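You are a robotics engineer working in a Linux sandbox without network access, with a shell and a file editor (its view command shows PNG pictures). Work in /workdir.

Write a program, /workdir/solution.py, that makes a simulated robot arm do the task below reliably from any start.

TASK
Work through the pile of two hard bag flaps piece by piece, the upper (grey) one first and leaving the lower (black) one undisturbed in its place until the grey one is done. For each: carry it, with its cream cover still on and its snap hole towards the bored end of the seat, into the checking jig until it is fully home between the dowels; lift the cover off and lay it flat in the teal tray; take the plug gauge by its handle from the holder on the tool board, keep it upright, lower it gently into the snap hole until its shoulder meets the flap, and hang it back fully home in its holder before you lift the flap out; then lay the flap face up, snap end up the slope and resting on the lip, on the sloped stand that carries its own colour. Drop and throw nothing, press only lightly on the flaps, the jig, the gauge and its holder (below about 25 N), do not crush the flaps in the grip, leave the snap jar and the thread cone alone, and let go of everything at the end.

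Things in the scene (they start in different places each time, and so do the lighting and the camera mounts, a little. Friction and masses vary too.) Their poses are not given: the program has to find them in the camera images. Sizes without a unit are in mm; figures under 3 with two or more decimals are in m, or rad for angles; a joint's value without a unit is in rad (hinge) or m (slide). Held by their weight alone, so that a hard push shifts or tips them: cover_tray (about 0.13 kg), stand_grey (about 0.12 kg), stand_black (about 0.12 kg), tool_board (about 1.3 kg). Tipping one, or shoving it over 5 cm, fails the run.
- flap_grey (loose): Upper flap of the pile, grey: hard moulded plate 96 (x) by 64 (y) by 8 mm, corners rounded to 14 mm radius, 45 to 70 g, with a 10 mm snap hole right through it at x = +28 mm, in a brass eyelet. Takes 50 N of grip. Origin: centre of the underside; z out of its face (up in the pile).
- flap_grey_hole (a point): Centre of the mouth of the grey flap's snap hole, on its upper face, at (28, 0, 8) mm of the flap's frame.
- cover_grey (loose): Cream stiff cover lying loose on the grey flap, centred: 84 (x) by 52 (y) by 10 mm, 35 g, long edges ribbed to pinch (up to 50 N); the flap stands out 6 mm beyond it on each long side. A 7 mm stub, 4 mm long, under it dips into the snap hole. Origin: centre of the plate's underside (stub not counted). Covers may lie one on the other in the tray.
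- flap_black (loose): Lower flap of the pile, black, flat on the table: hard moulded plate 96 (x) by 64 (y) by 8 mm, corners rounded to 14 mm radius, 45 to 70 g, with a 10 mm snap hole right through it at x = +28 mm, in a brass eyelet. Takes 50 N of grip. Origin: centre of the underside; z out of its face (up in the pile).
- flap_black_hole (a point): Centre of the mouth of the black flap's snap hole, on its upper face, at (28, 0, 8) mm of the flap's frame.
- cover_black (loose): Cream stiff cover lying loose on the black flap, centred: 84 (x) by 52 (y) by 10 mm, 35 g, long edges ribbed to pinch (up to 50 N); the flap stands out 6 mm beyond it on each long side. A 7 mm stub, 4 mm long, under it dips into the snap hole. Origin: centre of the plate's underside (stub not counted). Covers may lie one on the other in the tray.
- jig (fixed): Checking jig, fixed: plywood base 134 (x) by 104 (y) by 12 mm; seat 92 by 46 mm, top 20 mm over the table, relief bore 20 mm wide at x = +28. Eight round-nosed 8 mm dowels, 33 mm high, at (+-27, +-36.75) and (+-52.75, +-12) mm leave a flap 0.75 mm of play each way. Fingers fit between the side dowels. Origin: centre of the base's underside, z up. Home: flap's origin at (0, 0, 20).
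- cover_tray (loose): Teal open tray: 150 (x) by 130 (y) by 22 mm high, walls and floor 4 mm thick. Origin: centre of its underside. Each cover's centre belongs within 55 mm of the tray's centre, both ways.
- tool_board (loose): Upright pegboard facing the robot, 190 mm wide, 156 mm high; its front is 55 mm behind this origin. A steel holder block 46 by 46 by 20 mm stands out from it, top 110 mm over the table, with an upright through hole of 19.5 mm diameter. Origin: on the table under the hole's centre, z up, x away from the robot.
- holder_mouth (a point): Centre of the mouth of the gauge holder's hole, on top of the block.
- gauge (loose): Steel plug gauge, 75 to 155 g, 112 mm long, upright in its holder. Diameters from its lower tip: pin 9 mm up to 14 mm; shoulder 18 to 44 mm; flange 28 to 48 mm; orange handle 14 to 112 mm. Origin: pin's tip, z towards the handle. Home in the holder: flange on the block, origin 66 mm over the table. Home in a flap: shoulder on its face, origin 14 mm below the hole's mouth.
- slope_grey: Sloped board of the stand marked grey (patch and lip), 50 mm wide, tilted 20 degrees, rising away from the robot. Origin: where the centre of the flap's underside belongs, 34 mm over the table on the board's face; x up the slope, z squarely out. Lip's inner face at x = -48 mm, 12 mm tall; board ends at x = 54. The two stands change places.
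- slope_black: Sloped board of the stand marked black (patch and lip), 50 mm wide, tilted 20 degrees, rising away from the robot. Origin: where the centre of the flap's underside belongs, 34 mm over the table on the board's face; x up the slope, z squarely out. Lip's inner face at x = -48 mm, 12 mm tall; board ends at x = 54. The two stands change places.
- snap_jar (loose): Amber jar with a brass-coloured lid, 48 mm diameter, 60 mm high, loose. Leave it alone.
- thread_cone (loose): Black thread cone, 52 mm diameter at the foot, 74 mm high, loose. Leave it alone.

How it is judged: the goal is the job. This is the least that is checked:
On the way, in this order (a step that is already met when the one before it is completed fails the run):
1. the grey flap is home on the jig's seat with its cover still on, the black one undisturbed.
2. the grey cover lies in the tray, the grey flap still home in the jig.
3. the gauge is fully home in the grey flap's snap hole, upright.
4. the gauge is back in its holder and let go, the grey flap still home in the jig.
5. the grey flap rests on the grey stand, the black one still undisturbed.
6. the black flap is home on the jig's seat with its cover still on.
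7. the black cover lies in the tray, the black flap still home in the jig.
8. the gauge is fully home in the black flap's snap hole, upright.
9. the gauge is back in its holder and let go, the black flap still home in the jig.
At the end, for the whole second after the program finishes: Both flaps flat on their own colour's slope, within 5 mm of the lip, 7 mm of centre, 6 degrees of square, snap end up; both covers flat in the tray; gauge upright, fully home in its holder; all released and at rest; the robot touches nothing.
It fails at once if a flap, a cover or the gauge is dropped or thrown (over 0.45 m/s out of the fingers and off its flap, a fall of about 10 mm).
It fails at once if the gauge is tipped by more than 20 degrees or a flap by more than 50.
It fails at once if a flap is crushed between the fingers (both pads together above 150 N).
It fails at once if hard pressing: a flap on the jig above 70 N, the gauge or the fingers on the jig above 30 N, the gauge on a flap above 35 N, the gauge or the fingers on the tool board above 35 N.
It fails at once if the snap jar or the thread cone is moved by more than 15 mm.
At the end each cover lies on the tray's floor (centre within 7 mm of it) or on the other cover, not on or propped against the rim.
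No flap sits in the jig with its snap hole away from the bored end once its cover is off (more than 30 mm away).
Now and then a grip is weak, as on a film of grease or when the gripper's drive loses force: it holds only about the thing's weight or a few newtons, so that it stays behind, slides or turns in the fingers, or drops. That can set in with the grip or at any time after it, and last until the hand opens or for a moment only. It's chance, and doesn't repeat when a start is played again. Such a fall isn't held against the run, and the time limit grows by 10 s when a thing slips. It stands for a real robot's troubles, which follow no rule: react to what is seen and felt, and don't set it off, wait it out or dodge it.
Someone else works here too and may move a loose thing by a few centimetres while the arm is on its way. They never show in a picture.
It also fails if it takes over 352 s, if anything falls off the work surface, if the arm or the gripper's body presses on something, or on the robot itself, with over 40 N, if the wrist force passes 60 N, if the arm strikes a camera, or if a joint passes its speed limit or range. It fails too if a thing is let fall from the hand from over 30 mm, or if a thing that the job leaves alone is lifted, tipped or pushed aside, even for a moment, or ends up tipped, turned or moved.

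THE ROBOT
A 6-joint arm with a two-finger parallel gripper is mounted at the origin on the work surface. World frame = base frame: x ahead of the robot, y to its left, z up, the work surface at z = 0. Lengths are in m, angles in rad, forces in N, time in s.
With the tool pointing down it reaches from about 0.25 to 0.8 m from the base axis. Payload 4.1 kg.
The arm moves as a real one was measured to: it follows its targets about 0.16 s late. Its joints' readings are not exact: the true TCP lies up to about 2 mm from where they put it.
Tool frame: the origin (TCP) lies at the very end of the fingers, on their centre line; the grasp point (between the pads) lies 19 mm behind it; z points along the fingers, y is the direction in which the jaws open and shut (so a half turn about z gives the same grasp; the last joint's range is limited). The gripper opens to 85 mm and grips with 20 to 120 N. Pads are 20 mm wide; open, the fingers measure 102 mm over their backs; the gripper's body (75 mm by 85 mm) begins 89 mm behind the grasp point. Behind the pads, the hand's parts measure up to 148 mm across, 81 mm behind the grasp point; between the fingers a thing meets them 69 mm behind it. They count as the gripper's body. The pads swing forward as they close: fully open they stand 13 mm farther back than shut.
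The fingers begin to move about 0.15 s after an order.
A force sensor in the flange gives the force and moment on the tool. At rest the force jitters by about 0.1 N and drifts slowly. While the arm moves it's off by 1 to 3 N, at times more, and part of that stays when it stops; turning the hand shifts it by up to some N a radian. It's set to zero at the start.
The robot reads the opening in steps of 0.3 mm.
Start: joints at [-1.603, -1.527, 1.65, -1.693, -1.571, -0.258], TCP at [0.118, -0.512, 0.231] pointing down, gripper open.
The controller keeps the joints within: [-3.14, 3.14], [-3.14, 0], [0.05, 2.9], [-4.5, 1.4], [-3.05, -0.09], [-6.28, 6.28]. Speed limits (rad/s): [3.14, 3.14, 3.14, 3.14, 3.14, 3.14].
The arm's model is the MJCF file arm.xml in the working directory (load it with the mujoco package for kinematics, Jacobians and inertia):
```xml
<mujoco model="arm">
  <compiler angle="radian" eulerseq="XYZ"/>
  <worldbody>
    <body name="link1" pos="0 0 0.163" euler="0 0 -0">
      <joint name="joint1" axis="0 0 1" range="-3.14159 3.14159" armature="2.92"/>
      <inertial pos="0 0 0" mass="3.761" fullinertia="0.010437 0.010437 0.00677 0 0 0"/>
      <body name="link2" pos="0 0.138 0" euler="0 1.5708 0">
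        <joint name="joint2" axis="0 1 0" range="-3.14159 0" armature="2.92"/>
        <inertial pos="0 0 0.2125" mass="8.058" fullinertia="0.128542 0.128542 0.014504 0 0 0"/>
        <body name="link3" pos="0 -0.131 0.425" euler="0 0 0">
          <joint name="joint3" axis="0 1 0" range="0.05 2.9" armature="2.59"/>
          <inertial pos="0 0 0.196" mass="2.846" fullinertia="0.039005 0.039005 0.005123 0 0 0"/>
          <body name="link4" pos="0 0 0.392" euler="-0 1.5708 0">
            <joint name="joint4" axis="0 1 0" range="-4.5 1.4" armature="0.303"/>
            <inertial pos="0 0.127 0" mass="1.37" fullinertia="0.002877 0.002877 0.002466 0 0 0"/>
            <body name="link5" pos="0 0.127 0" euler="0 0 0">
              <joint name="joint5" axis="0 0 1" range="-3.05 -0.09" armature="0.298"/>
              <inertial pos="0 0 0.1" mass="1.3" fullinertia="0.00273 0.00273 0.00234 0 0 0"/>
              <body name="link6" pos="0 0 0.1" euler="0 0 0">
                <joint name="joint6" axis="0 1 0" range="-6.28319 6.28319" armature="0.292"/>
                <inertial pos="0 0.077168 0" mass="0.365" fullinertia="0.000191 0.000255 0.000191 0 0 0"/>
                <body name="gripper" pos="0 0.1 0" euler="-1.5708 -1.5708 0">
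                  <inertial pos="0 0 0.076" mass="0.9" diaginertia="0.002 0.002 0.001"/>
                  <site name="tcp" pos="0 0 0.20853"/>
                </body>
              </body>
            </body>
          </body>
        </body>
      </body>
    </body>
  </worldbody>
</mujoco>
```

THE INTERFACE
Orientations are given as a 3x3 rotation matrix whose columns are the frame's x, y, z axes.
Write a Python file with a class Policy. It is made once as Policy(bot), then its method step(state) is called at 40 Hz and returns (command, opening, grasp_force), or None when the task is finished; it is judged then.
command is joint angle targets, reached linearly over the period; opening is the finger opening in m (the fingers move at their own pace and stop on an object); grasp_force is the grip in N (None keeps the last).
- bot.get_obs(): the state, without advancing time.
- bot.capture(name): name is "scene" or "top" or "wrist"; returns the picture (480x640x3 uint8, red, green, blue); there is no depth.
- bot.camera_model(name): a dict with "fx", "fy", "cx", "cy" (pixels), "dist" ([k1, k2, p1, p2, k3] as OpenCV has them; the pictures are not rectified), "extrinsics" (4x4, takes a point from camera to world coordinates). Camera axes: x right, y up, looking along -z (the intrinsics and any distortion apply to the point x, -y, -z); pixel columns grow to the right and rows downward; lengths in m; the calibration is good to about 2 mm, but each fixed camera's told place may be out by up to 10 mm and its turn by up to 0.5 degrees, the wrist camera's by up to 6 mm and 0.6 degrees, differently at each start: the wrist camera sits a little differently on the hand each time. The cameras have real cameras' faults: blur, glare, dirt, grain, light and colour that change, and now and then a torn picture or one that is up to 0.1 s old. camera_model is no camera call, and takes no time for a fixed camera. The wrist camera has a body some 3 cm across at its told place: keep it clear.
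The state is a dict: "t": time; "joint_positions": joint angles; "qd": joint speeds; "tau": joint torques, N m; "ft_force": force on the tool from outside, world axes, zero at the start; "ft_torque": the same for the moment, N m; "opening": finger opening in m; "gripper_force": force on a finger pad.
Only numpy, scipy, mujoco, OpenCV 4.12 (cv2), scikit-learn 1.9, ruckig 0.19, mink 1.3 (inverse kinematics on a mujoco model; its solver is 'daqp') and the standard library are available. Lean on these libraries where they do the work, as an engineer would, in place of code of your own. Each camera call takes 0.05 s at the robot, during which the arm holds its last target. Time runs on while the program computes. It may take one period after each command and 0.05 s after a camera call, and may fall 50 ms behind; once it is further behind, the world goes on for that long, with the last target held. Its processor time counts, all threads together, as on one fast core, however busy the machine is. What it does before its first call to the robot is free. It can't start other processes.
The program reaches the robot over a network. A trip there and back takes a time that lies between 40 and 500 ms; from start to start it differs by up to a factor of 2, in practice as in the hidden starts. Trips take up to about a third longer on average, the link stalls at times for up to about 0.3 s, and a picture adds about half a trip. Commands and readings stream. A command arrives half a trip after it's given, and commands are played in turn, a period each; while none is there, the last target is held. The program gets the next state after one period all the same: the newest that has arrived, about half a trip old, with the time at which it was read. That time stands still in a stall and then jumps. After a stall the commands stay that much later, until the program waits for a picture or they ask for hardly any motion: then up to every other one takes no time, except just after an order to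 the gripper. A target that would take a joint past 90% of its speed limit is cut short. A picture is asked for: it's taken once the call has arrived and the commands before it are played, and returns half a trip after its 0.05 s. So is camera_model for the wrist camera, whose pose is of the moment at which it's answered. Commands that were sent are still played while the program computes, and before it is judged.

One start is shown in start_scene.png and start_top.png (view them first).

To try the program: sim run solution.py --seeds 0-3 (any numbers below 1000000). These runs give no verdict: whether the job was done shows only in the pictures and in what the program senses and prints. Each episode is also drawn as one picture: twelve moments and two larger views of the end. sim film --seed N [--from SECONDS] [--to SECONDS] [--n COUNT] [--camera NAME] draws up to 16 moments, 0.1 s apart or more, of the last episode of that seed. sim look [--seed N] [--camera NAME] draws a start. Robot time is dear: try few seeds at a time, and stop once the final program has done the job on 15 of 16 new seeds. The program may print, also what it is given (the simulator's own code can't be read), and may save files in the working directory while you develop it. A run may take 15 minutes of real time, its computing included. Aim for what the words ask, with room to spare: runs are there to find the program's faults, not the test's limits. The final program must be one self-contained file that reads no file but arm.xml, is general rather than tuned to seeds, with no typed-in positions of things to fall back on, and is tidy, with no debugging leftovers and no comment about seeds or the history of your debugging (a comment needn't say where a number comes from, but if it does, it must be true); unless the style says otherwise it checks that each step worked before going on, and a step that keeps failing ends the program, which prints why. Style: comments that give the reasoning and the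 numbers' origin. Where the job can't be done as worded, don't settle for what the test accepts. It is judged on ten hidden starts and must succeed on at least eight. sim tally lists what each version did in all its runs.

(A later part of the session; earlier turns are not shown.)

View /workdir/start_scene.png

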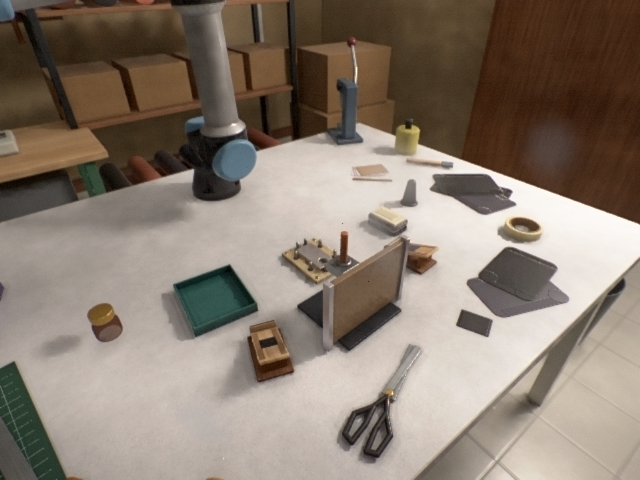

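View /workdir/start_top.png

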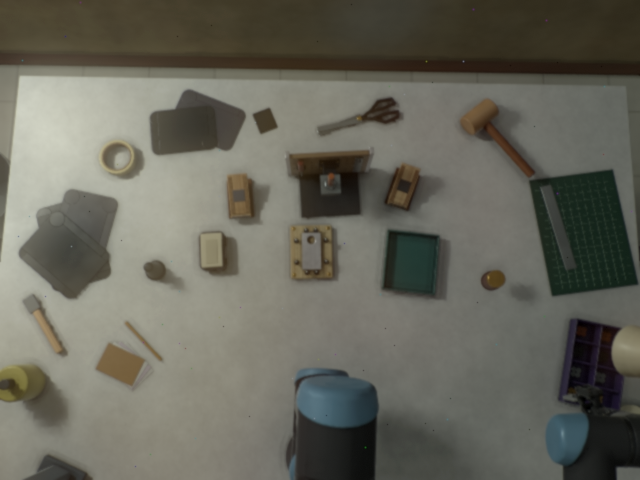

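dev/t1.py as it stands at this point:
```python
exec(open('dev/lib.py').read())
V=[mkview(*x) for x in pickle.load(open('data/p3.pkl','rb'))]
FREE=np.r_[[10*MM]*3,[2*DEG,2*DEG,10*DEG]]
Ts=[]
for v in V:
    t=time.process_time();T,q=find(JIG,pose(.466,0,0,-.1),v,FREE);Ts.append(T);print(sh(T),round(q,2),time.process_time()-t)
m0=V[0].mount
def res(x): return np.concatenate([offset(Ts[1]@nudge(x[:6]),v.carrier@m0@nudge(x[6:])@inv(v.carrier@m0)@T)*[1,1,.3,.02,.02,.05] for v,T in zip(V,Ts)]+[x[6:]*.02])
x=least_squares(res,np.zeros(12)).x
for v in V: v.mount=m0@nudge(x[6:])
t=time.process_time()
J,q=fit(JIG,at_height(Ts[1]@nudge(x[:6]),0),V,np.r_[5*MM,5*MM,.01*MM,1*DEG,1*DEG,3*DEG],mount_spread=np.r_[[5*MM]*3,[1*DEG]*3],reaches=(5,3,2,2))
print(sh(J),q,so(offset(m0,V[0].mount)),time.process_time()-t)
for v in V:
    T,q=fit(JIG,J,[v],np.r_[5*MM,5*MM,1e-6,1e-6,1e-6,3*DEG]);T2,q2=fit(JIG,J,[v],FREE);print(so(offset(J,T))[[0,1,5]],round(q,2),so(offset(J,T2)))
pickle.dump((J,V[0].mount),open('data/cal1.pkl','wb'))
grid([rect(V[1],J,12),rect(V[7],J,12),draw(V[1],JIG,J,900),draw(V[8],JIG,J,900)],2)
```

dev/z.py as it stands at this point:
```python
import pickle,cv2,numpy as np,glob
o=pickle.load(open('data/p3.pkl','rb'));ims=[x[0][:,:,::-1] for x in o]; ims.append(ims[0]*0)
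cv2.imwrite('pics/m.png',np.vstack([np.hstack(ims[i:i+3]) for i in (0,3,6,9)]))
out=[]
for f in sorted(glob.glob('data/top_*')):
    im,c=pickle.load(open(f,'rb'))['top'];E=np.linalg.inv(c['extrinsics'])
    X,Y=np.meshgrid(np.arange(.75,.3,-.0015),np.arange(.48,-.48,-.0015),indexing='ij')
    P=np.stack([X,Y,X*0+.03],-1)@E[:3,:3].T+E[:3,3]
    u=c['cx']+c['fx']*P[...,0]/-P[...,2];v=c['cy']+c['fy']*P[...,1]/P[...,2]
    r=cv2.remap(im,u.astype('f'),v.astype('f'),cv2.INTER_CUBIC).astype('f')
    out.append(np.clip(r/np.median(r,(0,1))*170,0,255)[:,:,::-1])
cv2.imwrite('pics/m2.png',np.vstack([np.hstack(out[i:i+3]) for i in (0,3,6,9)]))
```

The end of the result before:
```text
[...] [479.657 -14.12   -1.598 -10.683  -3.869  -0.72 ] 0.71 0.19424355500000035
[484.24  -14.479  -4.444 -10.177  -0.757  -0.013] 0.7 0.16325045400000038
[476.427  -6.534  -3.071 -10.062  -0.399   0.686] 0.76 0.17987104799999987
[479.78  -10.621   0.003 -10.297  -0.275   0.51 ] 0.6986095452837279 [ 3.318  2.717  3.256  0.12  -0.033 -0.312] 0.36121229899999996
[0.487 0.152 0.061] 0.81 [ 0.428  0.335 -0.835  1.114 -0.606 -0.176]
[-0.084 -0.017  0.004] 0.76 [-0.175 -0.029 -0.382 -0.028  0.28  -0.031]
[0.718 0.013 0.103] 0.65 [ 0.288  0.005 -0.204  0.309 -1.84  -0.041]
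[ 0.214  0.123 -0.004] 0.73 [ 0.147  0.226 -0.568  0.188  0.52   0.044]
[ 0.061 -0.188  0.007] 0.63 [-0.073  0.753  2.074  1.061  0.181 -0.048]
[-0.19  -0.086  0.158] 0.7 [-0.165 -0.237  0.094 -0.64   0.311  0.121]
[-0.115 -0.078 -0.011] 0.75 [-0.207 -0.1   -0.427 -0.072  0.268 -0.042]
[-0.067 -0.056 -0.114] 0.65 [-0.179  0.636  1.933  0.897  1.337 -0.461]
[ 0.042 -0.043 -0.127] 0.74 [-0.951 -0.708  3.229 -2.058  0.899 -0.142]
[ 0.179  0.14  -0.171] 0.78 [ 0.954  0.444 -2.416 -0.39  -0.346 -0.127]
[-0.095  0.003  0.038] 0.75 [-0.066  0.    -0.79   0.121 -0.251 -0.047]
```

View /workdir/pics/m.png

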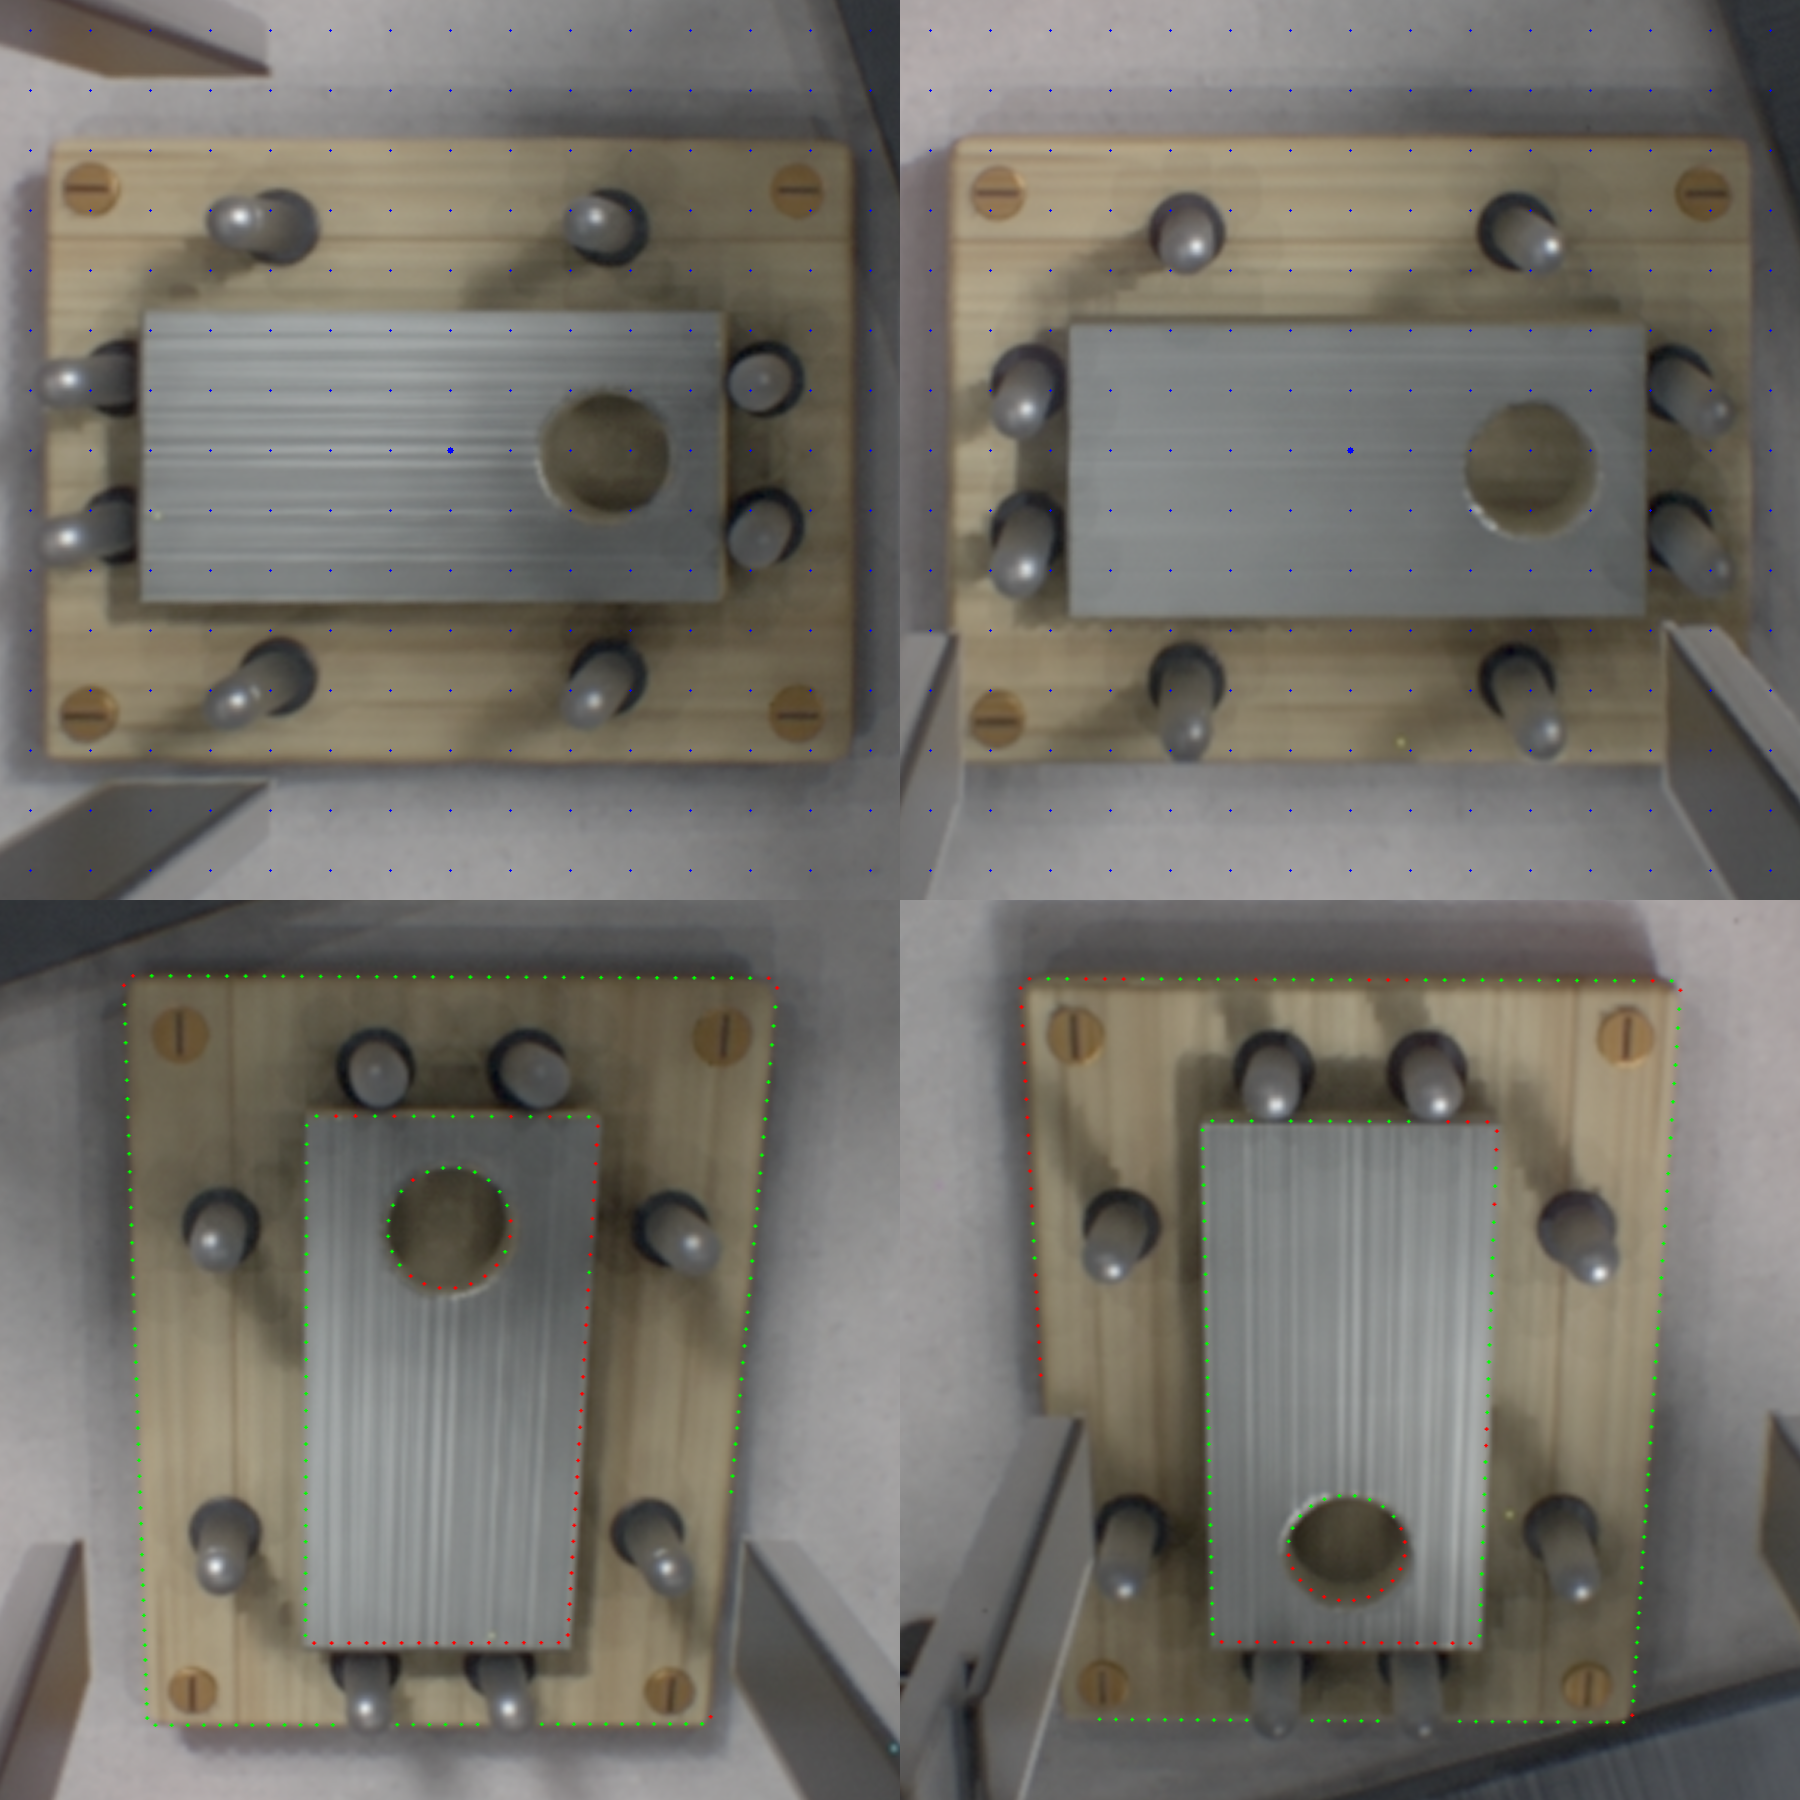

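```bash
cd /workdir; cat > dev/t2.py <<'E'
exec(open('dev/lib.py').read())
J0,M0=pickle.load(open('data/cal1.pkl','rb'))
D=pickle.load(open('data/p3.pkl','rb'))
for gamma in (1,2.2):
 for intr in (0,1):
  V=[mkview(*x,M0) for x in D]
  for v in V: v.tone=cv2.transform(110/gamma*(v.rgb/110)**gamma, np.array([[0.25, 0.5, 0.25], [1, -1, 0], [0.6, 0.6, -1.2]]))
  S=Shape(16);g=[]
  def grp(k): g.extend([k]*(len(S.point)-len(g)))
  S.edge(box(134,104),11);grp(0);S.edge(box(92,46),20);grp(1);S.edge(disc(21,28),20);grp(2)
  for c in DOWELS: S.edge(disc(12.5,*c,16),13,DARKER).solid(disc(9.5,*c,8),12,33)
  grp(3)
  for c in box(118,88): S.edge(disc(9,*c,12),12.5)
  grp(4);g=np.array(g); S.solid(box(91,45),12,19.0)
  J=J0;tot=0
  for it in range(4):
    M=[v.edges(S,J,3 if it<2 else 2) for v in V];K=V[0].K.copy();m=V[0].mount
    def st(x):
        P=S.point+S.out*x[12:17][g,None]*MM+np.outer(x[17:22][g]*MM,[0,0,1]);k=K.copy();k[0,0]+=x[22];k[1,1]+=x[23];k[:2,2]+=x[24:26]
        for v in V: v.K=k;v.mount=m@nudge(x[6:12]*MM)
        return P,J@nudge(x[:6]*MM)
    def res(x):
        P,T=st(x)
        return np.concatenate([((v.project(apply(T,P[i[ok]]))-uv[ok])*n[ok]).sum(1) for v,(i,uv,n,ok) in zip(V,M)])
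    free=np.ones(26);free[[2,18]]=0;free[22:]=intr
    x=least_squares(lambda x:res(x*free),np.zeros(26),loss='cauchy',f_scale=.5).x*free;r=res(x);S.point,J=st(x);tot=tot+x
  print(gamma,intr,'med',np.median(abs(r)),sh(J),'mount',tot[6:12],'\n out',tot[12:17],'z',tot[17:22],'K',tot[22:])
  gg=np.concatenate([g[i[ok]] for i,uv,n,ok in M]);print([round(np.median(abs(r[gg==k])),2) for k in range(5)])
  print(np.array([so(offset(J,fit(S,J,[v],np.r_[5*MM,5*MM,1e-6,1e-6,1e-6,3*DEG],(2,2))[0]))[[0,1,5]] for v in V]).T)
E
python dev/t2.py
```

```text
1 0 med 0.26660599789270395 [479.673 -10.587   0.002 -10.403  -0.292   0.399] mount [ 0.073 -0.045 -2.563  1.978  0.275 -0.701] 
 out [-0.232  0.084 -0.147  0.29   0.344] z [-1.322  0.    -0.391  0.413 -2.024] K [0. 0. 0. 0.]
[np.float64(0.29), np.float64(0.2), np.float64(0.43), np.float64(0.21), np.float64(0.91)]
[[ 0.126 -0.064  0.087  0.087 -0.022  0.035 -0.09   0.031 -0.032 -0.039 -0.05 ]
 [ 0.161  0.011 -0.035  0.01   0.054 -0.057 -0.07  -0.092 -0.029  0.15   0.007]
 [-0.002  0.002  0.016 -0.004  0.041  0.044  0.008 -0.02  -0.058  0.009 -0.013]]
1 1 med 0.2688978328366477 [479.705 -10.607   0.002 -10.405  -0.409   0.37 ] mount [ 0.211  0.527 -4.699  7.716 -0.365 -0.595] 
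 out [-0.219  0.095 -0.141  0.285  0.355] z [-1.253  0.    -0.444  0.482 -1.929] K [-4.538 -3.519  0.599 -3.914]
[np.float64(0.3), np.float64(0.19), np.float64(0.43), np.float64(0.2), np.float64(0.87)]
[[ 0.097 -0.06   0.085  0.076 -0.008  0.028 -0.081  0.017 -0.103  0.093 -0.057]
 [ 0.18   0.019 -0.043  0.019  0.024 -0.058 -0.063 -0.073 -0.026  0.156  0.011]
 [-0.039  0.001  0.012  0.012  0.044  0.046  0.007  0.007 -0.071 -0.018 -0.014]]
2.2 0 med 0.2988476369192605 [479.689 -10.559   0.003 -10.395  -0.363   0.496] mount [ 0.105  0.168 -2.679  1.156  0.378 -0.795] 
 out [-0.429 -0.052 -0.002  0.507  0.497] z [-1.215  0.    -0.549  0.278 -1.837] K [0. 0. 0. 0.]
[np.float64(0.34), np.float64(0.22), np.float64(0.44), np.float64(0.2), np.float64(0.87)]
[[ 0.111 -0.08   0.142  0.105  0.005  0.062 -0.097  0.029 -0.069 -0.046 -0.076]
 [ 0.165  0.008 -0.039  0.022  0.041 -0.036 -0.077 -0.094 -0.031  0.133  0.007]
 [ 0.015  0.008  0.041 -0.059  0.063  0.03   0.012  0.021 -0.072 -0.013  0.01 ]]
2.2 1 med 0.29884770087043133 [479.737 -10.581   0.003 -10.395  -0.518   0.461] mount [ 0.19   0.845 -5.149  8.394  0.14  -0.683] 
 out [-0.412 -0.038  0.006  0.504  0.552] z [-1.182  0.    -0.634  0.363 -1.647] K [-5.186 -4.111  0.291 -4.845]
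[np.float64(0.36), np.float64(0.22), np.float64(0.41), np.float64(0.21), np.float64(0.82)]
[[ 0.085 -0.08   0.155  0.1    0.014  0.057 -0.095 -0.002 -0.151  0.105 -0.085]
 [ 0.167  0.014 -0.046  0.031  0.034 -0.042 -0.072 -0.075 -0.018  0.161  0.006]
 [-0.032  0.001  0.034 -0.041  0.071  0.015  0.008  0.036 -0.058 -0.045  0.012]]
```

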